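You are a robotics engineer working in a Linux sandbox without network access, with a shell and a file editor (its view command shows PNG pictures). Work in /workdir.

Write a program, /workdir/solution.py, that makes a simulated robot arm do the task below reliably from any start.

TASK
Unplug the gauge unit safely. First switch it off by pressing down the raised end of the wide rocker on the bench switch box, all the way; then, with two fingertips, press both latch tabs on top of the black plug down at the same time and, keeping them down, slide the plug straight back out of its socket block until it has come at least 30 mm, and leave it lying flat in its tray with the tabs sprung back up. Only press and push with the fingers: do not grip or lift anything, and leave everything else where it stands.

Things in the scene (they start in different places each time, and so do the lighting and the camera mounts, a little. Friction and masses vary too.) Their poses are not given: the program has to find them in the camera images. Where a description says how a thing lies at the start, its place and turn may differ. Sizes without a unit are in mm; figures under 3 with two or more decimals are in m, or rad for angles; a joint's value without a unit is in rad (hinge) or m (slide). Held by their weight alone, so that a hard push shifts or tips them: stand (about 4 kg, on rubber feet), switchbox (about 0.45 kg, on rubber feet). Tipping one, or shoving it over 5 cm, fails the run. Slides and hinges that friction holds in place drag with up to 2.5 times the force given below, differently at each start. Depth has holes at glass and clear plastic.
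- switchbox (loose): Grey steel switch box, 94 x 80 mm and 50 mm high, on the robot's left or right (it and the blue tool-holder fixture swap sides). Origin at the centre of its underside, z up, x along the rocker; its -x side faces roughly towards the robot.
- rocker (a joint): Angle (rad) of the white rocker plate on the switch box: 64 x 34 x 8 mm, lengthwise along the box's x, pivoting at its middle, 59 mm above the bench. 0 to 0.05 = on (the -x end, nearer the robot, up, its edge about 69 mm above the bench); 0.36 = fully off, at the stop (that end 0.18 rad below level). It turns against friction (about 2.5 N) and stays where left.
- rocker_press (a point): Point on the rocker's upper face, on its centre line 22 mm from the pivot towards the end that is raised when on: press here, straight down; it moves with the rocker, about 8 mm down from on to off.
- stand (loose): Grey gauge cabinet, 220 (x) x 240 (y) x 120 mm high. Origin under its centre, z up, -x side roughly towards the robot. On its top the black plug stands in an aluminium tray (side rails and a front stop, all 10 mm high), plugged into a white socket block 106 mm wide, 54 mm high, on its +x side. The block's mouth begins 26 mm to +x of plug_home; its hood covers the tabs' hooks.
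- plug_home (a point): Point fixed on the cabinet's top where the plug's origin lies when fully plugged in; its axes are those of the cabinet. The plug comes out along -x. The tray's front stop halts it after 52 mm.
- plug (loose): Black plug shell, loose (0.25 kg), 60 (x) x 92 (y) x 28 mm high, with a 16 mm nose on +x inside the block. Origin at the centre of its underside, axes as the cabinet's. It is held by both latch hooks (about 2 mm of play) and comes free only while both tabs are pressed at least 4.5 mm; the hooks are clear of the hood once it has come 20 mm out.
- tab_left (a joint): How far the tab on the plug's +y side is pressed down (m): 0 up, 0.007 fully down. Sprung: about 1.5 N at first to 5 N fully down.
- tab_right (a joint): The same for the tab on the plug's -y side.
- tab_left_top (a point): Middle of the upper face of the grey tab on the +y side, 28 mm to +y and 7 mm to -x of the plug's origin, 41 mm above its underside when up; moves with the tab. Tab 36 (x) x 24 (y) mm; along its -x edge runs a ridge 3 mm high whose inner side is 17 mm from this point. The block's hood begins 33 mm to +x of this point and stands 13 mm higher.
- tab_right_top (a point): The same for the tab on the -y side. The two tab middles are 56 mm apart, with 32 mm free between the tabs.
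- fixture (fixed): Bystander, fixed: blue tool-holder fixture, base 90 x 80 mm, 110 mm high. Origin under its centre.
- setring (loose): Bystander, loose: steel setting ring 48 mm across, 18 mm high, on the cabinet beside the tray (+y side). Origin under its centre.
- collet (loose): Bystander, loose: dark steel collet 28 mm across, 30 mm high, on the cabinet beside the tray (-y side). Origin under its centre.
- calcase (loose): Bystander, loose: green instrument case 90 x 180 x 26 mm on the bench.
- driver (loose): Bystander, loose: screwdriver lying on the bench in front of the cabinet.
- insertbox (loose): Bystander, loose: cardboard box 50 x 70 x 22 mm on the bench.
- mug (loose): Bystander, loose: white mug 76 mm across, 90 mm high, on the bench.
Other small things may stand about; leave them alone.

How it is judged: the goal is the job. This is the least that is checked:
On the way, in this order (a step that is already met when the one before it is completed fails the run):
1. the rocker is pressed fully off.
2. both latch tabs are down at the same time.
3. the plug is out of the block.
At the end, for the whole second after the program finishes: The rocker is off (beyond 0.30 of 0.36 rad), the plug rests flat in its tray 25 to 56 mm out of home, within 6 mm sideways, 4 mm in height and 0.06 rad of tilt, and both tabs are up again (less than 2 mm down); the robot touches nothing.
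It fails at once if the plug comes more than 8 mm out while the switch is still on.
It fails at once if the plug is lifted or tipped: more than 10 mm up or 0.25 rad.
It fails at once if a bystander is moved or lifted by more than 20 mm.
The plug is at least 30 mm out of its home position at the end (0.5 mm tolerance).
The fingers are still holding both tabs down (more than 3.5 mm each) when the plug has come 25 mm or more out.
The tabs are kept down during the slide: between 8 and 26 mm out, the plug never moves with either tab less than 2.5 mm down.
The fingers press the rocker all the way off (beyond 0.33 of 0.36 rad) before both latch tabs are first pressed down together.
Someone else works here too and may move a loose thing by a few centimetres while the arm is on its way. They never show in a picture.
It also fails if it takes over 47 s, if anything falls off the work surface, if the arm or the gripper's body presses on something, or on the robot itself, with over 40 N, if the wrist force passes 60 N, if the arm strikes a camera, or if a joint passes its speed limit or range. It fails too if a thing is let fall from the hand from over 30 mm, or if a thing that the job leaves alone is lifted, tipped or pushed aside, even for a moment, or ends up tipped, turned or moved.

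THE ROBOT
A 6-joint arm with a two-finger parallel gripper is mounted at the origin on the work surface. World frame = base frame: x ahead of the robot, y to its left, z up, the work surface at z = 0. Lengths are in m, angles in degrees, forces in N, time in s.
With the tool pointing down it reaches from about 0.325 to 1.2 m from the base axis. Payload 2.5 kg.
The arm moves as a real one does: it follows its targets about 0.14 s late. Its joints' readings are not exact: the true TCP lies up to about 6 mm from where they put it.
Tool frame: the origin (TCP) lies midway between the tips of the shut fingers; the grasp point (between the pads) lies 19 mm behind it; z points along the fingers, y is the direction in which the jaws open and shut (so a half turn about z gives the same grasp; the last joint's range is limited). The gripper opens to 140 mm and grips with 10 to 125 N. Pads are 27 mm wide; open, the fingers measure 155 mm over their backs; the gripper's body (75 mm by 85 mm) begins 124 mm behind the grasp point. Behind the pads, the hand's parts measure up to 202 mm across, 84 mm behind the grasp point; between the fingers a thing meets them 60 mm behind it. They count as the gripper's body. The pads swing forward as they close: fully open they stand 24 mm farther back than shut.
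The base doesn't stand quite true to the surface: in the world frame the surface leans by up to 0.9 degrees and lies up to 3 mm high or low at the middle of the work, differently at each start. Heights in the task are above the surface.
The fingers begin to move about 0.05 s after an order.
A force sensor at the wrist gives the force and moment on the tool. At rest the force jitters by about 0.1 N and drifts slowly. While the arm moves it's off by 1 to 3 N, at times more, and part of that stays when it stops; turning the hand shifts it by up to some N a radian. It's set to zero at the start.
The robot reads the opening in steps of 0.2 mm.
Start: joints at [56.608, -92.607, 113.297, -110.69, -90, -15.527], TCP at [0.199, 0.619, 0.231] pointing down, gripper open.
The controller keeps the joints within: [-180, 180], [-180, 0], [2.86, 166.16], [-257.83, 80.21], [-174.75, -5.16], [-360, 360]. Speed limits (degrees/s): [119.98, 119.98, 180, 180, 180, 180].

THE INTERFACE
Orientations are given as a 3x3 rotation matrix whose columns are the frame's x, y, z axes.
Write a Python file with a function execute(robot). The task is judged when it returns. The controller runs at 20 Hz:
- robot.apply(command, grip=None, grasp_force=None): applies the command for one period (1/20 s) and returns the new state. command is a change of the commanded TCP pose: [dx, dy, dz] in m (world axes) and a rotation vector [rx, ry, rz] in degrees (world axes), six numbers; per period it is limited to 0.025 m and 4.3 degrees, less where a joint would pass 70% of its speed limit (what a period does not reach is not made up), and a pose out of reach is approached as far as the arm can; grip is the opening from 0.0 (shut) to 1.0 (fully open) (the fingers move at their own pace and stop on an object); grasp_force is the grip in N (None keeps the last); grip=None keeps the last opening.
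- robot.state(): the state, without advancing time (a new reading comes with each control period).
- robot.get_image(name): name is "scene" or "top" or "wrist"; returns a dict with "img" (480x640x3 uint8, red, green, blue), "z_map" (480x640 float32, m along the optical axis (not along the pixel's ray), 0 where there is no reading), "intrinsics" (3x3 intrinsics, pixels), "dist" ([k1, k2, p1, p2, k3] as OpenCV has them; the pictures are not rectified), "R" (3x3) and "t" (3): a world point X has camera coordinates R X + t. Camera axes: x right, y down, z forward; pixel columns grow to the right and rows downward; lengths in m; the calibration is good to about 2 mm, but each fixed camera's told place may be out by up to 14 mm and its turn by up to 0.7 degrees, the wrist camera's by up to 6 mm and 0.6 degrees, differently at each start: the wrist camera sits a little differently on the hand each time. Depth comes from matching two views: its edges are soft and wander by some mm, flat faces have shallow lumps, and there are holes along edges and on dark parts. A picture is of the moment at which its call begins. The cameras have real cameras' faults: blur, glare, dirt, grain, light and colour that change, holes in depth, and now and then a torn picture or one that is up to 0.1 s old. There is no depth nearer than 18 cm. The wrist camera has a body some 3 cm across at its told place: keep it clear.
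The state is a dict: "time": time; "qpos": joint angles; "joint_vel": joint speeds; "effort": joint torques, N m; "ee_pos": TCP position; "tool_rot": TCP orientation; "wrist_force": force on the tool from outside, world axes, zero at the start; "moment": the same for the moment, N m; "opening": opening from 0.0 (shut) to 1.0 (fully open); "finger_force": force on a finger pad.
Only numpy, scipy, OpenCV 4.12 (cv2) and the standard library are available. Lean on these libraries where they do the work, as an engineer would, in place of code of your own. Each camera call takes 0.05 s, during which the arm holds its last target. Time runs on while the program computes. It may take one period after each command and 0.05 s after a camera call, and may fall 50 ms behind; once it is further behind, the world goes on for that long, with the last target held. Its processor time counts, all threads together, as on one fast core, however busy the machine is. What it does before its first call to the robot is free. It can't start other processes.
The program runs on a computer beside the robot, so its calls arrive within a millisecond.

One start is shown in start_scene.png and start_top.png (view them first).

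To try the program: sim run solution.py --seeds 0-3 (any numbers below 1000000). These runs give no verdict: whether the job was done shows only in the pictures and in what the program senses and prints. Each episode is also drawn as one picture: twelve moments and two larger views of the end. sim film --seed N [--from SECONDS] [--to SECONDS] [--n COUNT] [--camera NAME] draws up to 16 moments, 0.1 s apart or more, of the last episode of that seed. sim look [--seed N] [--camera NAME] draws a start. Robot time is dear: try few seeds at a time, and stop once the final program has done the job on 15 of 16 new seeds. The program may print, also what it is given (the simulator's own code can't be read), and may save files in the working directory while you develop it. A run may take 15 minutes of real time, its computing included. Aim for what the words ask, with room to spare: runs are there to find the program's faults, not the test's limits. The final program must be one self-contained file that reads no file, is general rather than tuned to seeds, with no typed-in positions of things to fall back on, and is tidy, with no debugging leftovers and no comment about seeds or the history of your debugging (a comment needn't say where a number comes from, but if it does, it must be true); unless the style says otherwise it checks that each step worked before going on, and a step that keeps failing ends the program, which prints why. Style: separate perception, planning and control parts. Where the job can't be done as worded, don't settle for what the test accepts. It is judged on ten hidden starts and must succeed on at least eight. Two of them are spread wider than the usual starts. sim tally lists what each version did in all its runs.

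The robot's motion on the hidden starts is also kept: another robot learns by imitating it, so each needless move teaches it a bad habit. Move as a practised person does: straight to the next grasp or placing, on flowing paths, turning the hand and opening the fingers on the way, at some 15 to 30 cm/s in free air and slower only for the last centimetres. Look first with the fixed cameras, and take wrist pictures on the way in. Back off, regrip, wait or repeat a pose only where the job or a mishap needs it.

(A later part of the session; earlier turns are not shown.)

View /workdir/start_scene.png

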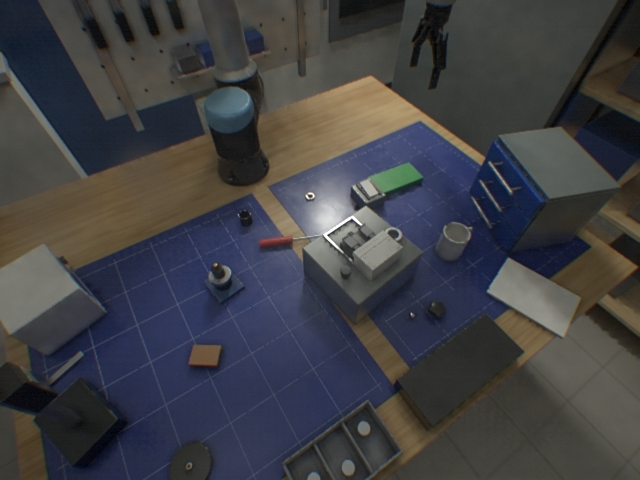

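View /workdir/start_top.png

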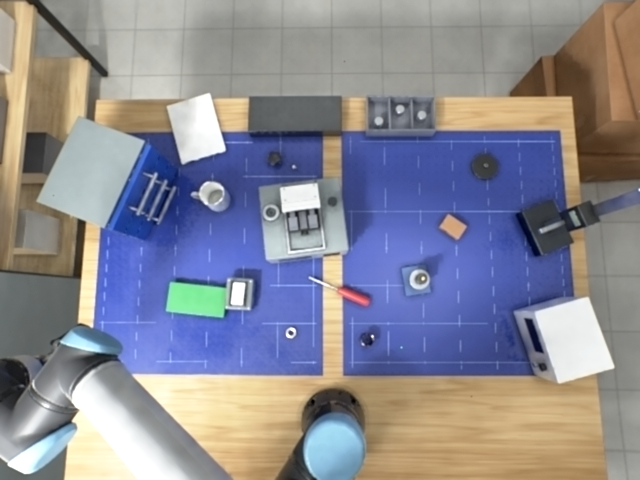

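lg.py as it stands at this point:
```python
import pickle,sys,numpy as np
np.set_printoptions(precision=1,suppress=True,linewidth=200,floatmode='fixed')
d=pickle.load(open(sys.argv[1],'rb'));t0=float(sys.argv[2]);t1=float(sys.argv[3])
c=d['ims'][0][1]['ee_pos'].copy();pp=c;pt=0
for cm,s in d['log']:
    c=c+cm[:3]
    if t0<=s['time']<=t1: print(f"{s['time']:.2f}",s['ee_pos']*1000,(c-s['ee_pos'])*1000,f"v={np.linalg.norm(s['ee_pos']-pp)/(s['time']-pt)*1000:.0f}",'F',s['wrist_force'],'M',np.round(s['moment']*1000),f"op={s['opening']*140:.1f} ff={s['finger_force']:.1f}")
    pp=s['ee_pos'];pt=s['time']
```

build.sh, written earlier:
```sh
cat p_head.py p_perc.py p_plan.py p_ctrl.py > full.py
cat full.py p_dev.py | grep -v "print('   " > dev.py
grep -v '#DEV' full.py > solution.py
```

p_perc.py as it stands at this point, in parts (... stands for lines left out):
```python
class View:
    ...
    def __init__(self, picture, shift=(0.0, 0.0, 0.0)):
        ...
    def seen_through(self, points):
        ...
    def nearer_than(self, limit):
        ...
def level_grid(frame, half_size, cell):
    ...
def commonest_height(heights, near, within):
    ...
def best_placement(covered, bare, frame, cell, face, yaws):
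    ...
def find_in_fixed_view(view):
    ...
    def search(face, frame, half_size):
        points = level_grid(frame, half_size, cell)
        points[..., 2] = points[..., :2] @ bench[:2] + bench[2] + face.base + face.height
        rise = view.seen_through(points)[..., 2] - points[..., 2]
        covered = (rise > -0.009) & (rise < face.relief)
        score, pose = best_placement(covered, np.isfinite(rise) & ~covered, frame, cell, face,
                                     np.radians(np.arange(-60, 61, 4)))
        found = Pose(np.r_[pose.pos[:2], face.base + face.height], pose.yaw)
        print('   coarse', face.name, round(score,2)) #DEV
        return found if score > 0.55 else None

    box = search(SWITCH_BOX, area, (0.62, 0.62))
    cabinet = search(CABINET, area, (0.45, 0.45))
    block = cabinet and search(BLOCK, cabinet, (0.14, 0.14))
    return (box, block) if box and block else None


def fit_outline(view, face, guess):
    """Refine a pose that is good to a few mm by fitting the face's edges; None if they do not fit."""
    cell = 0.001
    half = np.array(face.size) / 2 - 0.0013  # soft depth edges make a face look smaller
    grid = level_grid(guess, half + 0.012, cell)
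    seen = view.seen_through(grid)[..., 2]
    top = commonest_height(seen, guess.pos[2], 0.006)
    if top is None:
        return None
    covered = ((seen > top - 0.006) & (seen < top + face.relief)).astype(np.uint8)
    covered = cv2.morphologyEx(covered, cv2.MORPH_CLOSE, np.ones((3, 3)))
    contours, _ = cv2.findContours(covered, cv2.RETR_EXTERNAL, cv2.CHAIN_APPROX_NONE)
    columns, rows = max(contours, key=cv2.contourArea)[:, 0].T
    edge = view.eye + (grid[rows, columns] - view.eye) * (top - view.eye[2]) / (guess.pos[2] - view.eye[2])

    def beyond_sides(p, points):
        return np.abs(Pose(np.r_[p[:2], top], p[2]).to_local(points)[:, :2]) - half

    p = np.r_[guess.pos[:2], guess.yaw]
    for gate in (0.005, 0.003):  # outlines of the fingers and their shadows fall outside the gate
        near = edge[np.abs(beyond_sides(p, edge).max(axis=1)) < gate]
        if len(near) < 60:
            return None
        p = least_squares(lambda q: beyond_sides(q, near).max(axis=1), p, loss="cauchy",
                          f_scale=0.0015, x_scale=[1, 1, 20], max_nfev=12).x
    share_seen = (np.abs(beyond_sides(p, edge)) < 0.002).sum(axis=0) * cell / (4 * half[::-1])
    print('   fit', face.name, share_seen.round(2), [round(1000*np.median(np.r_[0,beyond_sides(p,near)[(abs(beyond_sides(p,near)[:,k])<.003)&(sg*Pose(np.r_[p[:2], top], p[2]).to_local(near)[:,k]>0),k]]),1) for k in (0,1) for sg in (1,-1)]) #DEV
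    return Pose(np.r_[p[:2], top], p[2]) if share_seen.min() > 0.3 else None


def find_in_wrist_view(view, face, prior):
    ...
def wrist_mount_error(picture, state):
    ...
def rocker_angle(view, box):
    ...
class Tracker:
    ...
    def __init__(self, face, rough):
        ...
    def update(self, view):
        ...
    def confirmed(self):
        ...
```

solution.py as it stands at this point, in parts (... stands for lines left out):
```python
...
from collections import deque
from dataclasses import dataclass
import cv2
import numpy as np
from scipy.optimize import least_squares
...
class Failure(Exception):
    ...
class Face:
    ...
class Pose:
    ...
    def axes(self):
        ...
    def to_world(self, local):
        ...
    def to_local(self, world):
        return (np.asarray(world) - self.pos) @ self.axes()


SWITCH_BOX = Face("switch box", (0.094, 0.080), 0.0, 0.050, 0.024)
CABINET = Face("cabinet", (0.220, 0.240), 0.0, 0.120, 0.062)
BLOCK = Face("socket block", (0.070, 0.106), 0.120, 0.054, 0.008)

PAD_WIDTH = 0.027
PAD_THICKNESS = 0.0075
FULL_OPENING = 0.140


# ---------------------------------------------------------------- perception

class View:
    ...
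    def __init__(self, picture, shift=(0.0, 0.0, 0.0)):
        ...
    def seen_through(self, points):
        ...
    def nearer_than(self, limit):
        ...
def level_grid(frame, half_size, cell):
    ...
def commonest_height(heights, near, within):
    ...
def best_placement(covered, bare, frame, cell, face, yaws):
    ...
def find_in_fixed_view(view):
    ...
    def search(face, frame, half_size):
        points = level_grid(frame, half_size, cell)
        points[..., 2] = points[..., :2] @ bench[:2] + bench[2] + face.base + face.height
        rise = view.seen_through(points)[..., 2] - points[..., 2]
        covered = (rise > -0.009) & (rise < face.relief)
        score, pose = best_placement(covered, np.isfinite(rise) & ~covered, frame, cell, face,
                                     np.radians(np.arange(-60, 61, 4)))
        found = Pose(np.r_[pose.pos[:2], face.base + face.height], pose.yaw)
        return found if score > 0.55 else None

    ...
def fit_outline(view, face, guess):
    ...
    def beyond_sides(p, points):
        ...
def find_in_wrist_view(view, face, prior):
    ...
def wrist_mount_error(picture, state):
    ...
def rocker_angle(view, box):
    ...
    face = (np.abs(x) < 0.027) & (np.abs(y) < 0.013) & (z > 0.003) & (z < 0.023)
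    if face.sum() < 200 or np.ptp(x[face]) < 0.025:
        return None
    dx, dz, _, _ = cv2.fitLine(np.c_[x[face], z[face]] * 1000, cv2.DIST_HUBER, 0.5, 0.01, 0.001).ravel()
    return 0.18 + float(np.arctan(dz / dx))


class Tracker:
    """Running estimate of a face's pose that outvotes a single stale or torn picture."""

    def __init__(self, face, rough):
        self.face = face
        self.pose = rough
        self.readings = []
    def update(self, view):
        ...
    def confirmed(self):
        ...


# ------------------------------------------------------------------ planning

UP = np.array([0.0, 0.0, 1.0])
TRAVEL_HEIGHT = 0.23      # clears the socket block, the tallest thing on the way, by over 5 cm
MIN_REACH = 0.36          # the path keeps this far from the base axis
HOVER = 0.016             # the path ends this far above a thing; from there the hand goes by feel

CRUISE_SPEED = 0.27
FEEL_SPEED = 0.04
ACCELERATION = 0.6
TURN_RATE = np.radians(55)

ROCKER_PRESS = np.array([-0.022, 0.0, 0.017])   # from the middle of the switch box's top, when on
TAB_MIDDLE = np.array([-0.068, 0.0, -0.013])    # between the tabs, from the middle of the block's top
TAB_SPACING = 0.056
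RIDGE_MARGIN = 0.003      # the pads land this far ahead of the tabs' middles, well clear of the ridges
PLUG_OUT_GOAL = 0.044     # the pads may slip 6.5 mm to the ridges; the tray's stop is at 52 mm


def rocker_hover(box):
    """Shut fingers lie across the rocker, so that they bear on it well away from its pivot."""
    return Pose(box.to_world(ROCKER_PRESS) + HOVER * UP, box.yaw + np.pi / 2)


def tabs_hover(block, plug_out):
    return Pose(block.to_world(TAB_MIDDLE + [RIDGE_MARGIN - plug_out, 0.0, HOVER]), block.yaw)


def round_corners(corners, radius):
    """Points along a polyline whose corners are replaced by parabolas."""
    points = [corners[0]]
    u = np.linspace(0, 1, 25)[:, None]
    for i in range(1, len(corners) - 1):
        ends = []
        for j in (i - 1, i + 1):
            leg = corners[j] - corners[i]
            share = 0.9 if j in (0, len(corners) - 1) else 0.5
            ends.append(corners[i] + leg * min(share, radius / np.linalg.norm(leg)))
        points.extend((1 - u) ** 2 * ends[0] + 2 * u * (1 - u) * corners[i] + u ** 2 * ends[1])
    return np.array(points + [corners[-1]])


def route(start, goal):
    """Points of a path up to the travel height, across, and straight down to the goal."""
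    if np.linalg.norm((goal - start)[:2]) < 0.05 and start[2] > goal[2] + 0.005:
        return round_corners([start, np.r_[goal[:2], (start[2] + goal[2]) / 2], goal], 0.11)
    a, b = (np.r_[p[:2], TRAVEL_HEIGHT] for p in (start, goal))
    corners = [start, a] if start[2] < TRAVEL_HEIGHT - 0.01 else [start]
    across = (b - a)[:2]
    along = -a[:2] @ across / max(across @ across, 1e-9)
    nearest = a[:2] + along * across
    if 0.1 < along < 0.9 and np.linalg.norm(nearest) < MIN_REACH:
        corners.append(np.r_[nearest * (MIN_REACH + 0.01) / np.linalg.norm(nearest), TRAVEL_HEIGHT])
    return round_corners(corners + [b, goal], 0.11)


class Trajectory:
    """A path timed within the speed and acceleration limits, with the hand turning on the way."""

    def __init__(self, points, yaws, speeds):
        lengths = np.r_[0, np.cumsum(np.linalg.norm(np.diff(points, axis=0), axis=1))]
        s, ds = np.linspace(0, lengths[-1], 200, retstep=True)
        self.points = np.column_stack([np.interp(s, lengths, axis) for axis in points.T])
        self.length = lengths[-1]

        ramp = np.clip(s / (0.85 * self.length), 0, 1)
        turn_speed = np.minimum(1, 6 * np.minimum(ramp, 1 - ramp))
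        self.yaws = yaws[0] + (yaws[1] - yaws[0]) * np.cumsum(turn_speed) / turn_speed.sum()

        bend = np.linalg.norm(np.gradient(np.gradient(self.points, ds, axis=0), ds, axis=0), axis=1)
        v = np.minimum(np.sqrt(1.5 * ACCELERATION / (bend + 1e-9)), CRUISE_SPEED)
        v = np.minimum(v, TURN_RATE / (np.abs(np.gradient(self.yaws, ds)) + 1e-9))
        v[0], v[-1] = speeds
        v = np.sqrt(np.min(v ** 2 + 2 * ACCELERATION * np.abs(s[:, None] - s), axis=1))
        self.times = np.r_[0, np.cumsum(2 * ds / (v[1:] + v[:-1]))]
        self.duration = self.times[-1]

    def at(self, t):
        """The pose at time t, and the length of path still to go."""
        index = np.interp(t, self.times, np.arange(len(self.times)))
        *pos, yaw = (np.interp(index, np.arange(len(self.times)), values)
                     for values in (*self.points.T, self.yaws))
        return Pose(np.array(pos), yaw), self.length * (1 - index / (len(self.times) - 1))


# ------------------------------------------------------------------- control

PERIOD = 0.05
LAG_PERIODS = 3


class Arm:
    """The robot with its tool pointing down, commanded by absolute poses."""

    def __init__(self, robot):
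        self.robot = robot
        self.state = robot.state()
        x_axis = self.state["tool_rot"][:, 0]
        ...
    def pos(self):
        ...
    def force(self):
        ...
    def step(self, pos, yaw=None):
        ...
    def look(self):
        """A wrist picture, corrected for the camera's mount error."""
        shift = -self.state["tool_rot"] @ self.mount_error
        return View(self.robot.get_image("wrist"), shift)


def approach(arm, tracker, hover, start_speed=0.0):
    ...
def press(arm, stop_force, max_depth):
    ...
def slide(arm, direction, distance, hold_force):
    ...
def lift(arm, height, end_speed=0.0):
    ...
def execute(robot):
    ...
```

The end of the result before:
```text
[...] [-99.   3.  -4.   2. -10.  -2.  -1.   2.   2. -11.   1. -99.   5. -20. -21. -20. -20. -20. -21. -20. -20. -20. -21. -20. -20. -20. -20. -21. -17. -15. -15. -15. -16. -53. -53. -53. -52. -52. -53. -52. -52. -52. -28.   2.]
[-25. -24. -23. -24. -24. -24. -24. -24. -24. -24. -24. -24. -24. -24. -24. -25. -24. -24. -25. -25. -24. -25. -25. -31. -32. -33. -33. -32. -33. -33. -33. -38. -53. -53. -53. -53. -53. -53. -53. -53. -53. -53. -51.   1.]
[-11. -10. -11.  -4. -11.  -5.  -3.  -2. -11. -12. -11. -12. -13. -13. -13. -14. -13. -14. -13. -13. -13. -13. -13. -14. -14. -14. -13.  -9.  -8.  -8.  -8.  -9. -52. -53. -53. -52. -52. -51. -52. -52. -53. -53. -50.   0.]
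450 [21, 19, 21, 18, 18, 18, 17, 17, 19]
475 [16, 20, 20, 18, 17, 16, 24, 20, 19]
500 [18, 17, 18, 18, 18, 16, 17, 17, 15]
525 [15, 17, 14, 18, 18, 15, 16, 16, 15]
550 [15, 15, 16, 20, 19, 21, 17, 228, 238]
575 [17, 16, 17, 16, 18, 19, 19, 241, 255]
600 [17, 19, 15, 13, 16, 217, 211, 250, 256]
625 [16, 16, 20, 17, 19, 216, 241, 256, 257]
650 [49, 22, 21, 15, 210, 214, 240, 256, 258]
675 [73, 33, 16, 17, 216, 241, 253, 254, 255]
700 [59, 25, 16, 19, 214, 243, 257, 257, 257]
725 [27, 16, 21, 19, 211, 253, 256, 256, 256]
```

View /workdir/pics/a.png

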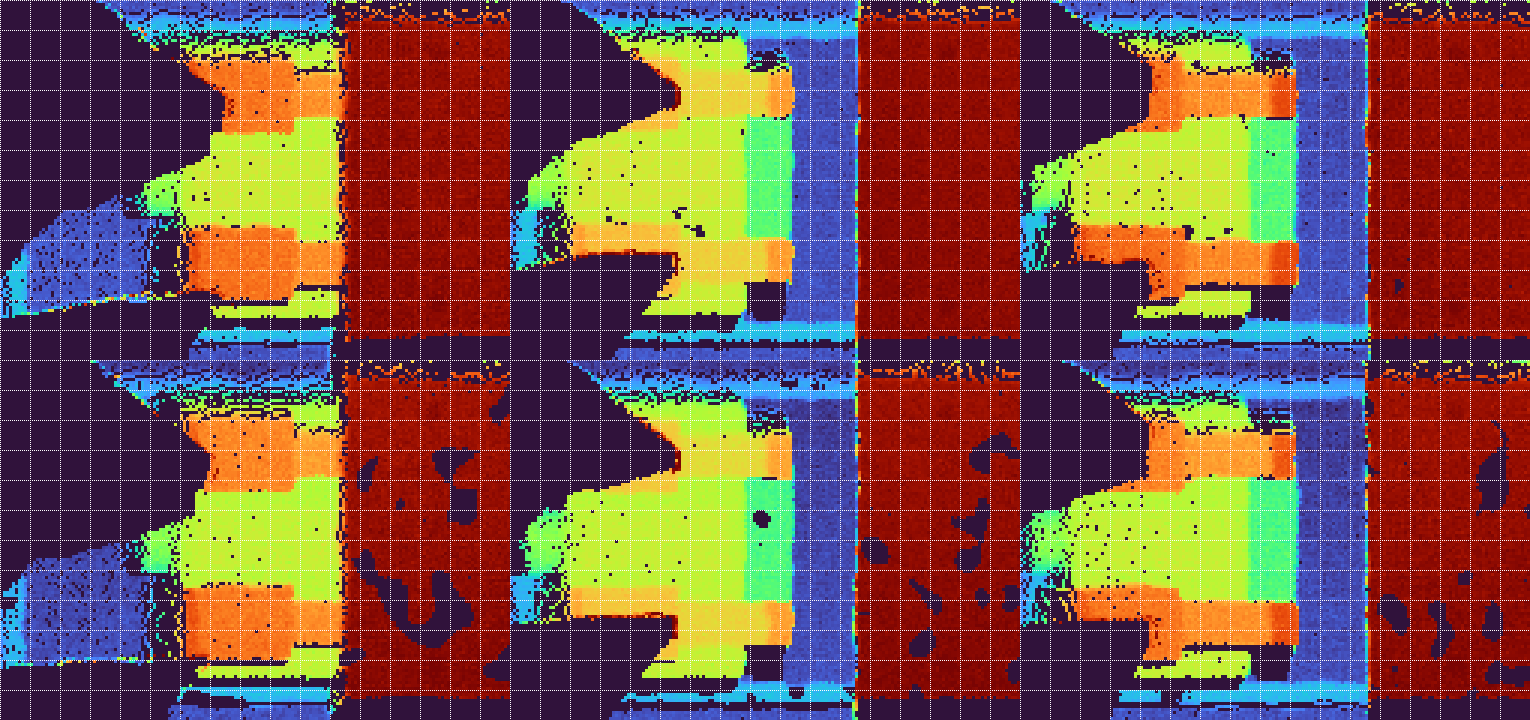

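```bash
cd /workdir; python3 - <<'E'
s=open('p_perc.py').read()
a=s.index("class Tracker:")
s=s[:a]+'''def plug_state(view, block):
    """How far the plug is out and whether both tabs are up, or None if it is hidden."""
    grid = level_grid(Pose(block.to_world([-0.070, 0.0, -0.020]), block.yaw), (0.045, 0.045), 0.001)
    x, y, z = block.to_local(view.seen_through(grid).reshape(-1, 3)).T
    shell = (np.abs(y) < 0.012) & (z > -0.0285) & (z < -0.018)
    if shell.sum() < 150:
        return None
    front = np.percentile(x[shell], 99)
    hook_arms = [(np.abs(y - side * TAB_SPACING / 2) < 0.004) & (x > front - 0.014) & (x < front - 0.002)
                 for side in (1, -1)]
    if min(arm.sum() for arm in hook_arms) < 15:
        return None
    tabs_up = all(np.median(z[arm]) - np.median(z[shell]) > 0.008 for arm in hook_arms)
    print('  plug', round((SHELL_FRONT-front)*1000,1), [round((np.median(z[arm]) - np.median(z[shell]))*1000,1) for arm in hook_arms]) #DEV
    out = SHELL_FRONT - front
    return (out if out > 0.010 else 0.0), tabs_up  # nearer home, the hood hides the shell's front


def is_vacated(view, face, pose):
    """Whether the surface below shows where the face should be."""
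    rise = view.seen_through(level_grid(pose, np.array(face.size) / 2 - 0.004, 0.002))[..., 2] - pose.pos[2]
    return np.mean(rise < -0.04) > 0.08


class Tracker:
    """Running estimate of a face's pose that outvotes a single stale or torn picture."""

    def __init__(self, face, rough):
        self.face = face
        self.pose = rough
        self.readings = []

    def update(self, view):
        reading = find_in_wrist_view(view, self.face, self.pose)
        print('  read', self.face.name, reading and ((reading.pos*1000).round(1), float(round(np.degrees(reading.yaw),1)))) #DEV
        if reading is not None:
            self.readings.append(np.r_[reading.pos, reading.yaw])
            x, y, _, yaw = np.median(self.readings[-3:], axis=0)
            self.pose = Pose(np.array([x, y, np.median([r[2] for r in self.readings])]), yaw)
        elif is_vacated(view, self.face, self.pose):
            self.readings.clear()

    def confirmed(self):
        """Whether the latest reading, and another recent one, agree with the estimate."""
        agree = [np.linalg.norm(r[:2] - self.pose.pos[:2]) < 0.003 and abs(r[3] - self.pose.yaw) < 0.07
                 for r in self.readings[-3:]]
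        return sum(agree) >= 2 and agree[-1]

'''
open('p_perc.py','w').write(s)

s=open('p_head.py').read()
s=s.replace('''PAD_WIDTH =''','''ROCKER_PRESS = np.array([-0.022, 0.0, 0.017])  # from the middle of the switch box's top, when on
TAB_MIDDLE = np.array([-0.068, 0.0, -0.013])   # between the tabs, from the middle of the block's top
SHELL_FRONT = -0.031                           # x of the plugged-in shell's front, from the same point
TAB_SPACING = 0.056
TAB_TRAVEL = 0.007
ROCKER_TRAVEL = 0.008

PAD_WIDTH =''')
open('p_head.py','w').write(s)

s=open('p_plan.py').read()
a=s.index("ROCKER_PRESS =");b=s.index("RIDGE_MARGIN =")
s=s[:a]+s[b:]
s=s.replace("HOVER = 0.016 ","HOVER = 0.014 ").replace("FEEL_SPEED = 0.04","FEEL_SPEED = 0.03\nCREEP_SPEED = 0.008\nSLIDE_TIME = 1.2").replace("radians(55)","radians(60)").replace("0.85 * self.length","0.9 * self.length")
s=s.replace("radius / np.linalg.norm(leg)))","radius / max(np.linalg.norm(leg), 1e-9)))")
s=s.replace('''def tabs_hover(block, plug_out):
''','''def tabs_hover(block, plug_out):
    """One finger over each tab, with the camera on the block's side of the hand."""
''')
s=s.replace('''def round_corners''','''def vantage(start, thing, yaw):
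    """Points of a path to where the wrist camera looks down on a thing, past the fingers."""
    goal = Pose(np.r_[thing.pos[:2], TRAVEL_HEIGHT + 0.03], yaw).to_world([-0.07, 0.0, 0.0])
    return round_corners([start, np.r_[start[:2], goal[2]], goal], 0.05)


def round_corners''')
s=s.replace("def __init__(self, points, yaws, speeds):","def __init__(self, points, yaws, end_speed=0.0):").replace("v[0], v[-1] = speeds","v[0], v[-1] = 0.0, end_speed")
s=s.replace('"""A path timed within','"""A path from rest, timed within')
open('p_plan.py','w').write(s)
E
cat > p_ctrl.py <<'E'

# ------------------------------------------------------------------- control

PERIOD = 0.05
BUMP_FORCE = 20.0         # ends a free move
ROCKER_STOP_FORCE = 14.0  # more than the stiffest rocker's friction
TAB_STOP_FORCE = 13.0     # both springs together give 10 N when fully down
TAB_HOLD_FORCE = 16.0
JAM_FORCE = 22.0          # a pull this hard means the hooks are still caught


class Arm:
    """The robot with its tool pointing down, commanded by absolute poses."""

    def __init__(self, robot):
        self.robot = robot
        self.state = robot.state()
        x_axis = self.state["tool_rot"][:, 0]
        self.target = Pose(np.array(self.state["ee_pos"]), np.arctan2(x_axis[1], x_axis[0]))
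        self.grip = None
        self.force_zero = np.zeros(3)
        self.mount_error = np.zeros(3)

    @property
    def pos(self):
        return self.state["ee_pos"]

    @property
    def force(self):
        return self.state["wrist_force"] - self.force_zero

    def touching(self):
        return self.state["finger_force"] > 0.3 or self.force[2] > 3.0

    def step(self, pos, yaw=None):
        """Command a pose for one period, shortening the step so that the controller drops none of it."""
        here = self.target.pos
        move = pos - here
        turn = 0.0 if yaw is None else np.degrees(yaw - self.target.yaw)
        swing = np.degrees((here[0] * move[1] - here[1] * move[0]) / (here[:2] @ here[:2]))
        excess = max(1.0, np.linalg.norm(move) / 0.024, abs(turn) / 4.25, abs(swing) / 4.0, abs(turn - swing) / 6.0)
        move, turn = move / excess, turn / excess
        self.state = self.robot.apply(np.r_[move, 0.0, 0.0, turn], grip=self.grip)
        self.target = Pose(here + move, self.target.yaw + np.radians(turn))

    def look(self):
        """A wrist picture, corrected for the camera's mount error."""
        shift = -self.state["tool_rot"] @ self.mount_error
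        return View(self.robot.get_image("wrist"), shift)


def follow(arm, points):
    """Move along the points and stop at the last."""
    path = Trajectory(points, (arm.target.yaw, arm.target.yaw))
    for t in np.arange(PERIOD, path.duration + PERIOD, PERIOD):
        arm.step(path.at(t)[0].pos)


def ease_off(arm):
    """Take the load off the fingers at once."""
    arm.step(arm.pos + 0.001 * UP)


def lift(arm, height):
    follow(arm, np.array([arm.target.pos, arm.target.pos + height * UP]))


def approach(arm, tracker, hover, grip):
    """Fly to hover(thing's pose), steering by wrist pictures; False if they do not confirm the thing."""
    planned = hover(tracker.pose)
    path = Trajectory(route(arm.target.pos, planned.pos), (arm.target.yaw, planned.yaw), FEEL_SPEED)
    step_limit = np.array([0.005, 0.005, 0.005, 0.02])
    correction, correction_step = np.zeros(4), np.zeros(4)
    t, tick, waited = 0.0, 0, 0.0
    while waited < 1.5:
        goal = hover(tracker.pose)
        miss = np.r_[goal.pos - planned.pos, goal.yaw - planned.yaw] - correction
        sideways = np.linalg.norm(miss[:2])
        to_go = path.at(t)[1]
        if path.length - to_go > 0.03:  # clear of whatever the fingers last touched
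            arm.grip = grip
            if np.linalg.norm(arm.force) > BUMP_FORCE:
                ease_off(arm)
                raise Failure(f"bumped into something on the way to the {tracker.face.name}")
        arrived = t >= path.duration and np.linalg.norm((arm.pos - goal.pos)[:2]) < 0.005
        if arrived and tracker.confirmed() and sideways < 0.0015 and abs(miss[3]) < 0.03:
            return True

        # A picture costs a period without a command; longer steps either side of it make that up.
        tick = (tick + 1) % 4 if to_go < 0.25 else 0
        if tick == 2:
            tracker.update(arm.look())
            continue

        # The descent slows down when the thing has shifted, and halts if it has not been seen at all.
        blind = to_go < 0.04 and not tracker.readings
        pace = 0.0 if blind else np.clip(1.5 - sideways / (0.3 * to_go + 0.002), 0.0, 1.0)
        if blind or t >= path.duration:
            waited += PERIOD
        t += PERIOD * pace * (1.5 if tick in (1, 3) else 1.0)
        correction_step = 0.4 * correction_step + 0.6 * np.clip(0.3 * miss, -step_limit, step_limit)
        correction += correction_step
        pose, to_go = path.at(t)
        descent = np.clip(1 - to_go / 0.12, 0.0, 1.0)
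        arm.step(pose.pos + correction[:3] * [1.0, 1.0, descent], pose.yaw + correction[3])
    return False


def press(arm, travel, stop_force):
    """Go straight down to a hard stop; True if the thing gave way by about `travel` before it."""
    arm.force_zero = arm.state["wrist_force"]
    lowest = arm.target.pos[2] - HOVER - 0.016
    while not arm.touching():
        if arm.target.pos[2] < lowest:
            return False
        arm.step(arm.target.pos - FEEL_SPEED * PERIOD * UP)
    touched = arm.pos[2]
    while arm.force[2] < stop_force:
        ahead = arm.target.pos[2] - (touched - travel)
        if ahead < -0.008:
            return False
        arm.step(arm.target.pos - np.clip(ahead - 0.002, CREEP_SPEED * PERIOD, FEEL_SPEED * PERIOD) * UP)
    print('  press', round(touched*1000,1), round((touched - arm.pos[2])*1000,1), arm.force.round(1)) #DEV
    return touched - arm.pos[2] > travel / 2


def slide(arm, direction, distance):
    """Drag the plug along `direction`, moving only while the tabs are held down; stop if it jams."""
    start = arm.target.pos
    height, progress = start[2], 0.0
    for _ in range(round(3 * SLIDE_TIME / PERIOD)):
        if arm.force[2] > 10.0:
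            progress = min(1.0, progress + PERIOD / SLIDE_TIME)
        height += np.clip(1.2e-5 * (arm.force[2] - TAB_HOLD_FORCE), -0.0003, 0.0003)
        along = distance * progress ** 2 * (3 - 2 * progress)
        arm.step(np.r_[(start + along * direction)[:2], height])
        finished = progress == 1.0 and (arm.pos - start) @ direction > distance - 0.004
        if finished or -arm.force @ direction > JAM_FORCE:
            return


# ------------------------------------------------------------------- the job

ATTEMPTS = 3
ROCKER_OFF = 0.31         # the stop is at 0.36; the camera's reading is good to about 0.03
PLUG_OUT_ENOUGH = 0.033


def survey(arm):
    """Find the switch box and the socket block, and measure how the wrist camera sits on the hand."""
    for camera in ("top", "scene") * ATTEMPTS:
        found = find_in_fixed_view(View(arm.robot.get_image(camera)))
        if found:
            break
    else:
        raise Failure("the fixed cameras do not show the switch box and the socket block")
    for _ in range(ATTEMPTS):
        error = wrist_mount_error(arm.robot.get_image("wrist"), arm.state)
        if error is not None:
            arm.mount_error = error
            break
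    else:
        print("The wrist camera does not show the pads; using its told place.")
    print('  coarse', [((p.pos*1000).round(), float(round(np.degrees(p.yaw)))) for p in found], (arm.mount_error*1000).round(1)) #DEV
    return Tracker(SWITCH_BOX, found[0]), Tracker(BLOCK, found[1])


def reach(arm, tracker, hover, grip):
    """Bring the fingers over a thing, rising for a wider view if the wrist camera loses it."""
    for _ in range(ATTEMPTS):
        if approach(arm, tracker, hover, grip):
            return
        follow(arm, vantage(arm.target.pos, tracker.pose, arm.target.yaw))
        tracker.readings.clear()
        tracker.update(arm.look())
    raise Failure(f"could not line the fingers up over the {tracker.face.name}")


def switch_off(arm, box):
    def seen_off(view):
        angle = rocker_angle(view, box.pose)
        print('  rocker', angle) #DEV
        return angle is not None and angle > ROCKER_OFF

    for attempt in range(ATTEMPTS):
        reach(arm, box, rocker_hover, grip=0.0)
        pressed = press(arm, ROCKER_TRAVEL, ROCKER_STOP_FORCE + 4.0 * attempt)
        ease_off(arm)
        if pressed and seen_off(arm.look()):
            return
        lift(arm, 0.06)
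        view = arm.look()
        box.update(view)
        if seen_off(view):
            return
    raise Failure("the rocker would not go fully off")


def inspect_plug(arm, block):
    for _ in range(ATTEMPTS):
        view = arm.look()
        pose = find_in_wrist_view(view, BLOCK, block.pose)
        state = pose and plug_state(view, pose)
        if state:
            return state
    raise Failure("the wrist camera does not show where the plug lies")


def unplug(arm, block):
    out = 0.0
    for _ in range(ATTEMPTS):
        reach(arm, block, lambda pose: tabs_hover(pose, out), grip=(TAB_SPACING - PAD_THICKNESS) / FULL_OPENING)
        if press(arm, TAB_TRAVEL, TAB_STOP_FORCE):
            slide(arm, -block.pose.axes()[:, 0], PLUG_OUT_GOAL - out)
        ease_off(arm)
        lift(arm, 0.045)
        out, tabs_up = inspect_plug(arm, block)
        if out > PLUG_OUT_ENOUGH and tabs_up:
            return out
    raise Failure(f"the plug is {out * 1000:.0f} mm out and its tabs are {'up' if tabs_up else 'not up'}")


def execute(robot):
    arm = Arm(robot)
    try:
        box, block = survey(arm)
        switch_off(arm, box)
        out = unplug(arm, block)
        print(f"Done: switched off, plug {out * 1000:.0f} mm out, tabs up.")
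    except Failure as failure:
        print(f"Stopped: {failure}.")
E
sh build.sh; rm data/run*; cat > t3.py <<'E'
import pickle,glob,numpy as np,cv2
src=open('solution.py').read()
src=src.replace("        found = Pose(np.r_[pose.pos[:2], face.base","""        if face is SWITCH_BOX:
            m=np.linalg.norm((points-pose.pos)[...,:2],axis=-1)>0.09
            Y=np.radians(np.arange(-60, 61, 4));b=np.isfinite(rise) & ~covered
            s2,p2=best_placement(covered&m,b,frame,cell,face,Y)
            s3,_=best_placement(covered,b,frame,cell,face,[pose.yaw+np.pi/2])
            print(round(score,2),'runner-up',round(s2,2),p2.pos.round(2),'turned',round(s3,2))
        found = Pose(np.r_[pose.pos[:2], face.base""")
exec(src)
for n in sorted(glob.glob('data/cap*')):
    d=pickle.load(open(n,'rb'))
    for cam in ('top','scene'): find_in_fixed_view(View(d[cam]))
E
python3 t3.py; sim run dev.py --seeds 2-5
```

```text
0.81 runner-up 0.56 [0.93 0.   0.  ] turned 0.71
0.83 runner-up 0.62 [0.96 0.01 0.  ] turned 0.69
0.82 runner-up 0.59 [0.94 0.22 0.  ] turned 0.76
0.79 runner-up 0.61 [0.95 0.02 0.  ] turned 0.65
0.78 runner-up 0.59 [0.94 0.01 0.  ] turned 0.7
0.86 runner-up 0.61 [0.95 0.01 0.  ] turned 0.73
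0.79 runner-up 0.59 [0.92 0.04 0.  ] turned 0.68
0.84 runner-up 0.6 [0.97 0.22 0.  ] turned 0.77
0.77 runner-up 0.59 [0.93 0.02 0.  ] turned 0.7
0.83 runner-up 0.61 [0.93 0.01 0.  ] turned 0.79
0.74 runner-up 0.59 [0.93 0.01 0.  ] turned 0.69
0.86 runner-up 0.63 [0.94 0.   0.  ] turned 0.71
seed 2: ran (12.1 s)
  peaks (forces smoothed over 0.04 s; joint_speed as a share of its limit): {'wrist_N': 20.34, 'joint_speed': 0.52}
  printed:
    data/run_1799214146.139.pkl
      coarse [(array([ 474., -252.,   50.]), -8.0), (array([672., -39., 174.]), -16.0)] [-4.4  2.1  0. ]
      read switch box None
      read switch box None
      read switch box (array([ 464.9, -251.6,   47.2]), -8.7)
      read switch box (array([ 465.4, -251.7,   47.2]), -8.6)
      read switch box (array([ 465.4, -252.4,   47.4]), -8.6)
      read switch box (array([ 464.9, -252.3,   47.5]), -8.4)
      press 65.7 7.1 [-6.8  3.6 15.3]
      rocker 0.37273212552070617
      read socket block None
      read socket block None
      read socket block (array([667.4, -40.1, 174.3]), -14.2)
      read socket block (array([667.4, -38.5, 174.5]), -14.6)
      read socket block (array([667.1, -37.9, 174.5]), -14.8)
      read socket block (array([666.6, -37.5, 174.6]), -14.7)
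      read socket block (array([666.2, -37.3, 174.8]), -14.6)
      press 161.5 6.8 [-4.1  1.2 16.7]
      plug 41.2 [np.float64(10.8), np.float64(10.3)]
    Done: switched off, plug 41 mm out, tabs up.
seed 3: ran (12.65 s)
  peaks (forces smoothed over 0.04 s; joint_speed as a share of its limit): {'wrist_N': 21.39, 'joint_speed': 0.53}
  printed:
    data/run_1799214146.162.pkl
      coarse [(array([ 567., -278.,   50.]), 16.0), (array([670., -56., 174.]), 4.0)] [0.1 0.8 0. ]
      read switch box None
      read switch box None
      read switch box (array([ 569.3, -264.9,   52.9]), 18.3)
      read switch box (array([ 569.9, -265. ,   52.6]), 17.9)
      read switch box (array([ 570.2, -264.6,   52.5]), 18.1)
      read switch box (array([ 570.1, -264.5,   52.7]), 17.9)
      press 66.6 7.0 [-6.4  1.3 14.5]
      rocker 0.37145669043064117
      read socket block None
      read socket block None
      read socket block None
      read socket block (array([674.3, -44.1, 179. ]), 2.4)
      read socket block (array([674. , -42.8, 179.5]), 2.5)
      read socket block (array([674. , -41.9, 179.7]), 2.7)
      read socket block (array([673.8, -41.8, 179.4]), 2.7)
      read socket block (array([673.6, -41.9, 179.4]), 2.7)
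      press 160.5 6.4 [-4.5  1.4 17.6]
      plug 42.0 [np.float64(11.0), np.float64(10.3)]
    Done: switched off, plug 42 mm out, tabs up.
seed 4: ran (10.5 s)
  peaks (forces smoothed over 0.04 s; joint_speed as a share of its limit): {'wrist_N': 22.95, 'joint_speed': 0.35}
  printed:
    data/run_1799214146.129.pkl
      coarse [(array([538., 356.,  50.]), 28.0), (array([654., 103., 174.]), -16.0)] [1.4 0.7 0. ]
      read switch box (array([540.8, 356.6,  50.1]), 25.2)
      read switch box (array([541.3, 355.6,  50.1]), 24.2)
      read switch box (array([542.3, 355.2,  50. ]), 24.5)
      read switch box (array([542.5, 355.3,  50.2]), 24.3)
      read switch box (array([542.7, 355.5,  50.3]), 24.8)
      press 73.2 8.6 [-9.4 -3.8 19.2]
      rocker 0.35402370274066924
      read socket block None
      read socket block None
      read socket block (array([657.6, 109.1, 173.4]), -14.5)
      read socket block (array([657.9, 107.9, 173.3]), -14.3)
      read socket block (array([658.4, 106.3, 173.3]), -14.6)
      read socket block (array([658.6, 105.9, 173.4]), -14.4)
      read socket block (array([659.1, 105.7, 173.5]), -14.1)
      read socket block (array([659.1, 105.3, 173.7]), -14.2)
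      read socket block (array([659.4, 104.9, 173.7]), -14.2)
      press 163.4 6.1 [-5.5  0.8 16.7]
      plug 40.8 [np.float64(10.4), np.float64(10.2)]
    Done: switched off, plug 41 mm out, tabs up.
seed 5: ran (12.6 s)
  peaks (forces smoothed over 0.04 s; joint_speed as a share of its limit): {'wrist_N': 22.05, 'joint_speed': 0.5}
  printed:
    data/run_1799214146.150.pkl
      coarse [(array([ 624., -245.,   50.]), 16.0), (array([717.,  41., 174.]), -8.0)] [4.6 2.1 0. ]
      read switch box None
      read switch box None
      read switch box (array([ 632.9, -245.5,   47.4]), 17.4)
      read switch box (array([ 633.9, -245.3,   47.3]), 16.5)
      read switch box (array([ 634.1, -245.6,   47.3]), 16.3)
      read switch box (array([ 634.3, -245.6,   47.4]), 15.9)
      press 65.8 7.3 [-9.2  2.4 18.9]
      rocker 0.3665258365869522
      read socket block None
      read socket block None
      read socket block (array([726.1,  42.3, 175. ]), -8.1)
      read socket block (array([725.6,  44.1, 175.2]), -7.9)
      read socket block (array([725. ,  44.9, 175.1]), -8.0)
      read socket block (array([724.3,  45.3, 175.1]), -8.0)
      read socket block (array([723.9,  45.6, 175. ]), -8.1)
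      press 162.1 6.7 [-4.9  0.2 16.8]
      plug 40.8 [np.float64(10.9), np.float64(9.8)]
    Done: switched off, plug 41 mm out, tabs up.
seed 2 drawn, picture: /workdir/pics/film_15_2.png
seed 3 drawn, picture: /workdir/pics/film_15_3.png
seed 4 drawn, picture: /workdir/pics/film_15_4.png
seed 5 drawn, picture: /workdir/pics/film_15_5.png
4 run
```

```bash
cd /workdir; python3 - <<'E'
s=open('p_perc.py').read()
a=s.index("        found = Pose(np.r_[pose.pos[:2], face.base");b=s.index("def fit_outline")
s=s[:a]+'''        print('   coarse', face.name, round(score,2)) #DEV
        height = pose.pos[:2] @ bench[:2] + bench[2] + face.base + face.height
        return Pose(np.r_[pose.pos[:2], height], pose.yaw) if score > 0.67 else None

    box = search(SWITCH_BOX, area, (0.62, 0.62))
    cabinet = search(CABINET, area, (0.45, 0.45))
    block = cabinet and search(BLOCK, cabinet, (0.14, 0.14))
    if not (box and block):
        return None

    # The box is nearly square: if a quarter turn is plausible too, the rocker's slope decides.
    turned = Pose(box.pos, box.yaw - np.copysign(np.pi / 2, box.yaw))
    angles = [rocker_angle(view, pose) for pose in (box, turned)]
    print('   angles', angles) #DEV
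    if abs(turned.yaw) < MAX_TURN and None not in angles and angles[1] < angles[0]:
        box = turned
    return [Pose(np.r_[pose.pos[:2], face.base + face.height], pose.yaw)
            for pose, face in ((box, SWITCH_BOX), (block, BLOCK))]


'''+s[b:]
s=s.replace("np.radians(np.arange(-60, 61, 4)))","np.linspace(-MAX_TURN, MAX_TURN, 31))")
s=s.replace("perception\n\nclass View","perception\n\nMAX_TURN = np.radians(60)  # how far from facing the robot a thing is looked for\n\n\nclass View")
open('p_perc.py','w').write(s)
E
sh build.sh; cat > t4.py <<'E'
from full import *
import pickle,glob
for n in sorted(glob.glob('data/cap*')):
    d=pickle.load(open(n,'rb'))
    for cam in ('top','scene'): find_in_fixed_view(View(d[cam]))
E
python3 t4.py | paste - - - -; python3 lg.py data/run_1799214146.162.pkl 3 20 | cut -c1-85 | awk 'NR%2'
```

View /workdir/pics/film_15_3.png

```text
   coarse switch box 0.81	   coarse cabinet 0.85	   coarse socket block 0.79	   angles [0.061215676665306085, 0.22859264567494392]
   coarse switch box 0.83	   coarse cabinet 0.9	   coarse socket block 0.9	   angles [0.003694810271263116, 0.16052637837827205]
   coarse switch box 0.82	   coarse cabinet 0.85	   coarse socket block 0.81	   angles [0.03196441411972045, 0.1664440904930234]
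   coarse switch box 0.79	   coarse cabinet 0.87	   coarse socket block 0.92	   angles [-0.0306139361858368, 0.16739053308963775]
   coarse switch box 0.78	   coarse cabinet 0.86	   coarse socket block 0.83	   angles [0.08018074959516525, 0.3132229673862457]
   coarse switch box 0.86	   coarse cabinet 0.9	   coarse socket block 0.86	   angles [0.032228194475173944, 0.07632105082273483]
   coarse switch box 0.79	   coarse cabinet 0.84	   coarse socket block 0.77	   angles [-0.06315047264099122, 0.144910551905632]
   coarse switch box 0.84	   coarse cabinet 0.87	   coarse socket block 0.9	   angles [-0.004203356504440314, 0.10474541068077087]
   coarse switch box 0.77	   coarse cabinet 0.86	   coarse socket block 0.83	   angles [0.09888657957315444, 0.17407278699800371]
   coarse switch box 0.83	   coarse cabinet 0.88	   coarse socket block 0.88	   angles [0.039720960259437554, 0.012171559333801263]
   coarse switch box 0.74	   coarse cabinet 0.83	   coarse socket block 0.75	   angles [0.08945149958133697, 0.1502534843236208]
   coarse switch box 0.86	   coarse cabinet 0.89	   coarse socket block 0.89	   angles [0.058948658704757684, 0.09010814905166625]
3.00 [446.1 -21.9 230.5] [ 12.2 -33.6  -0.1] v=270 F [-0.4 -0.0 -0.5] M [-14.0 -20.0 
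3.10 [455.8 -47.1 230.5] [ 12.2 -33.6  -0.2] v=269 F [-1.4 -0.1 -0.4] M [-36.0 -29.0 
3.20 [465.5 -72.3 230.5] [ 12.3 -33.6  -0.2] v=270 F [-0.3 -0.2 -0.3] M [-14.0  -3.0 
3.30 [475.1 -97.5 230.5] [ 12.3 -33.6  -0.2] v=270 F [ 0.2 -0.2 -0.3] M [-25.0 -12.0 
3.40 [ 484.8 -122.7  230.5] [ 12.3 -33.6  -0.3] v=270 F [-0.6 -0.3 -0.4] M [-13.0   6
3.55 [ 499.4 -160.8  230.4] [ 12.2 -33.3  -0.7] v=271 F [-0.9  1.5  0.2] M [70.0 12.0
3.65 [ 508.8 -185.5  229.7] [ 14.6 -39.6  -6.1] v=275 F [-0.2  0.8  0.9] M [140.0  59
3.80 [ 522.9 -222.1  222.9] [ 11.1 -30.5 -14.9] v=252 F [0.2 0.9 0.9] M [ -4.0 -12.0 
3.95 [ 535.2 -254.3  202.7] [  7.8 -18.2 -26.5] v=265 F [-0.1 -0.6  1.1] M [-132.0   
4.05 [ 541.3 -267.1  182.8] [  5.7  -8.3 -38.4] v=255 F [-0.2 -1.3  2.0] M [-148.0  -
4.20 [ 546.5 -274.1  146.8] [  1.7   0.5 -31.1] v=229 F [ 1.4 -0.6  0.1] M [-121.0  -
4.35 [ 547.9 -273.2  113.6] [  0.7   1.0 -20.5] v=213 F [-0.3 -0.4 -1.3] M [ 4.0 14.0
4.45 [ 548.4 -272.5   99.0] [  0.4   0.8 -14.7] v=139 F [-0.5  0.0 -0.4] M [ -1.0 -20
4.60 [ 548.6 -271.7   86.5] [ 0.3  0.1 -4.4] v=51 F [-0.1  0.1 -0.4] M [ -3.0 -11.0  
4.70 [ 548.9 -271.7   83.2] [ 0.0  0.0 -4.0] v=31 F [-0.1  0.1  0.1] M [-21.0 -25.0  
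4.80 [ 548.9 -271.6   80.2] [-0.0  0.0 -4.0] v=30 F [-0.2  0.1 -0.4] M [-1.0  7.0 -0.
4.90 [ 549.0 -271.6   77.1] [-0.0  0.0 -3.9] v=30 F [-0.4  0.2 -0.2] M [ -9.0 -12.0  
5.00 [ 549.0 -271.7   74.1] [-0.0  0.0 -3.9] v=30 F [-0.3 -0.1 -0.3] M [-32.0   1.0  
5.10 [ 548.9 -271.6   71.1] [-0.0 -0.0 -3.9] v=30 F [-0.0 -0.3 -0.1] M [-27.0 -10.0  
5.20 [ 549.0 -271.6   68.1] [-0.0  0.0 -3.9] v=31 F [-0.2 -0.1 -0.2] M [  5.0 -10.0 -
5.30 [ 548.9 -271.8   65.2] [ 0.0  0.2 -4.0] v=29 F [-2.1 -0.3  2.3] M [-201.0  814.0
5.40 [ 548.9 -271.8   62.6] [-0.0  0.2 -2.3] v=24 F [-3.4 -0.5  4.2] M [-197.0 1168.0
5.50 [ 548.8 -271.8   60.9] [ 0.1  0.2 -1.5] v=14 F [-4.4 -1.2  3.6] M [-400.0 1471.0
5.60 [ 548.8 -271.9   59.9] [ 0.1  0.2 -1.3] v=8 F [-4.4 -0.7  6.1] M [-265.0 1500.0 
5.70 [ 549.0 -272.0   59.5] [-0.1  0.0  1.1] v=4 F [-8.3  3.3 17.3] M [1180.0 2904.0 
5.85 [ 548.9 -271.9   60.6] [ 0.0 -0.1  3.1] v=11 F [-0.0 -0.0 -0.5] M [-29.0 -43.0  
5.95 [ 548.8 -271.9   63.6] [ 0.1 -0.1  9.1] v=37 F [-0.0  0.0 -1.0] M [-20.0 -12.0 -
6.05 [ 548.8 -271.8   71.0] [ 0.1 -0.1 16.6] v=88 F [-0.4 -0.3 -0.8] M [-14.0 -23.0  
6.15 [ 548.8 -271.9   84.1] [ 0.1 -0.1 23.4] v=146 F [-0.4 -0.4 -1.2] M [-30.0 -11.0 
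6.25 [ 549.0 -272.0  101.4] [-0.1  0.2 23.0] v=177 F [-0.5  0.5  0.1] M [-22.0 -13.0 
6.35 [ 549.2 -271.9  118.7] [-0.0  1.0 21.9] v=168 F [-0.3  0.7 -0.5] M [-41.0  14.0 
6.45 [ 549.4 -271.1  135.3] [ 0.5  2.8 21.4] v=165 F [ 0.1 -0.6 -0.3] M [-50.0  -6.0 
6.55 [ 550.0 -268.9  151.4] [ 1.1  5.0 20.8] v=162 F [-0.5 -0.2 -0.4] M [-77.0  -7.0 
6.65 [ 551.1 -265.0  167.0] [ 1.8  7.8 19.8] v=162 F [ 0.0  0.4 -0.5] M [-77.0   8.0 
6.80 [ 553.9 -255.1  188.8] [ 2.7 12.0 15.8] v=159 F [ 0.1 -0.8 -0.3] M [-147.0  -23.
6.90 [ 556.2 -245.6  200.5] [ 4.8 18.9 16.2] v=163 F [-0.2 -1.0 -0.8] M [-167.0   30.
7.05 [ 561.1 -227.7  215.1] [ 4.9 19.7  9.4] v=147 F [ 0.3 -0.8  0.0] M [-124.0   18.
7.20 [ 567.0 -205.6  224.4] [ 4.9 19.5  4.4] v=163 F [-0.2 -0.8  0.0] M [-72.0  12.0 
7.30 [ 570.9 -190.6  227.6] [ 6.3 24.7  2.4] v=168 F [-0.1 -1.1 -0.3] M [-121.0   16.
7.45 [ 577.3 -167.0  229.6] [ 6.9 26.8 -0.1] v=159 F [-0.4 -1.3  0.2] M [-207.0   61.
7.60 [ 585.0 -138.3  229.3] [ 6.0 23.2 -1.0] v=199 F [-0.3 -0.6  0.2] M [-47.0  12.0 
7.70 [ 590.2 -119.5  228.3] [ 8.8 34.5 -4.4] v=211 F [-0.6 -2.3  0.1] M [-233.0   32.
7.85 [598.9 -87.2 223.3] [  6.8  28.2 -10.9] v=220 F [-0.4 -1.5  1.2] M [-36.0  -8.0 
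8.00 [605.9 -59.4 208.7] [  3.0  13.2 -16.2] v=206 F [-0.3  0.8  0.2] M [176.0 -18.0 
8.10 [608.1 -50.4 197.2] [  1.0   5.3 -15.2] v=144 F [ 0.3  0.6 -0.2] M [133.0 -50.0 
8.25 [608.7 -45.8 184.2] [ 0.3  0.8 -5.2] v=60 F [-0.2  0.1 -0.6] M [ 36.0 -17.0  -7.
8.35 [609.0 -45.3 180.2] [ 0.1  0.2 -4.3] v=38 F [ 0.2 -0.3 -0.1] M [-17.0 -15.0  -5.
8.45 [609.0 -45.1 177.0] [-0.0  0.1 -4.1] v=31 F [-0.0 -0.3 -0.1] M [-10.0  -2.0  -4.
8.55 [609.1 -45.1 174.0] [-0.0  0.1 -4.0] v=30 F [ 0.1 -0.3 -0.3] M [ -9.0 -27.0  -1.
8.65 [609.1 -45.0 170.9] [-0.0 -0.0 -4.0] v=30 F [ 0.1 -0.1  0.0] M [-27.0 -19.0   6.
8.75 [609.1 -45.0 168.0] [-0.0 -0.0 -4.0] v=29 F [-0.1 -0.1 -0.2] M [-15.0 -25.0  -1.
8.85 [609.1 -45.0 164.9] [-0.0 -0.0 -4.0] v=30 F [-0.1 -0.2 -0.2] M [-28.0 -15.0  -3.
8.95 [609.1 -45.0 162.0] [-0.1  0.0 -4.0] v=29 F [ 0.1 -0.2 -0.1] M [-15.0 -17.0  -4.
9.05 [609.2 -45.1 159.2] [-0.2  0.1 -3.7] v=27 F [-2.0  0.8  4.6] M [267.0 720.0  -1.
9.15 [609.2 -45.1 156.8] [-0.1  0.0 -2.1] v=21 F [-2.8  0.8  7.0] M [374.0 975.0   8.
9.25 [609.3 -45.1 155.7] [-0.3  0.1 -1.8] v=10 F [-3.1  0.9  8.4] M [393.0 943.0  -2.
9.35 [609.4 -45.1 154.8] [-0.4  0.1 -1.7] v=9 F [-3.3  1.0  9.1] M [ 422.0 1030.0   1
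9.45 [609.5 -45.2 154.1] [-0.5  0.1 -1.8] v=6 F [-4.9  1.2 16.3] M [ 783.0 1590.0   2
9.55 [609.8 -45.3 153.9] [-1.7  0.3 -1.6] v=3 F [-5.8  1.9 21.2] M [1089.0 1946.0   2
9.65 [609.5 -45.4 154.0] [-3.7  0.2 -1.5] v=5 F [ 3.9  2.1 15.3] M [ 1001.0 -1523.0  
9.75 [607.7 -45.6 154.1] [-5.6  0.3 -1.6] v=23 F [ 4.4  0.0 13.3] M [  178.0 -1577.0 
9.85 [604.5 -45.8 154.1] [-6.9  0.2 -1.6] v=35 F [ 4.2 -0.3 12.7] M [  113.0 -1519.0 
9.95 [600.3 -46.0 154.0] [-7.8  0.2 -1.5] v=44 F [ 4.0 -0.2 12.5] M [   88.0 -1489.0 
10.05 [595.4 -46.2 153.9] [-8.4  0.2 -1.5] v=50 F [ 3.9  0.2 11.6] M [  100.0 -1457.0
10.15 [590.1 -46.5 153.7] [-8.5  0.2 -1.5] v=54 F [ 3.6 -0.2 11.5] M [   94.0 -1422.0
10.25 [584.7 -46.7 153.7] [-8.2  0.1 -1.5] v=54 F [ 3.7 -0.5 11.2] M [   70.0 -1362.0
10.35 [579.6 -46.9 153.6] [-7.6  0.2 -1.5] v=51 F [ 3.3 -0.2 11.0] M [   70.0 -1341.0
10.45 [574.9 -47.1 153.5] [-6.5  0.2 -1.5] v=45 F [ 3.0 -0.2 11.0] M [   81.0 -1351.0
10.55 [571.1 -47.3 153.4] [-5.1  0.2 -1.4] v=36 F [ 3.4  0.0 11.4] M [   78.0 -1336.0
10.65 [568.4 -47.4 153.3] [-3.3  0.4 -1.4] v=24 F [ 3.2 -0.1 11.3] M [   89.0 -1337.0
10.75 [567.1 -47.5 153.3] [0.5 0.0 1.0] v=9 F [ 3.1 -0.2 10.5] M [   41.0 -1251.0    
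10.85 [567.3 -47.5 154.4] [0.3 0.0 3.0] v=13 F [-2.8  1.0  8.1] M [ 414.0 1011.0    3
10.95 [567.5 -47.5 157.4] [0.1 0.0 8.9] v=40 F [-2.2  0.3  4.5] M [135.0 760.0   5.0]
11.05 [567.5 -47.5 164.8] [ 0.2 -0.0 16.1] v=87 F [-0.2 -0.2 -1.1] M [-18.0   2.0  -8
11.15 [567.6 -47.5 176.7] [-0.0  0.0 16.0] v=128 F [ 0.1 -0.5 -0.5] M [-16.0 -24.0 -1
11.25 [567.9 -47.6 188.3] [-0.2  0.1 10.4] v=108 F [-0.3  0.1  0.5] M [ -2.0  -0.0 -1
```

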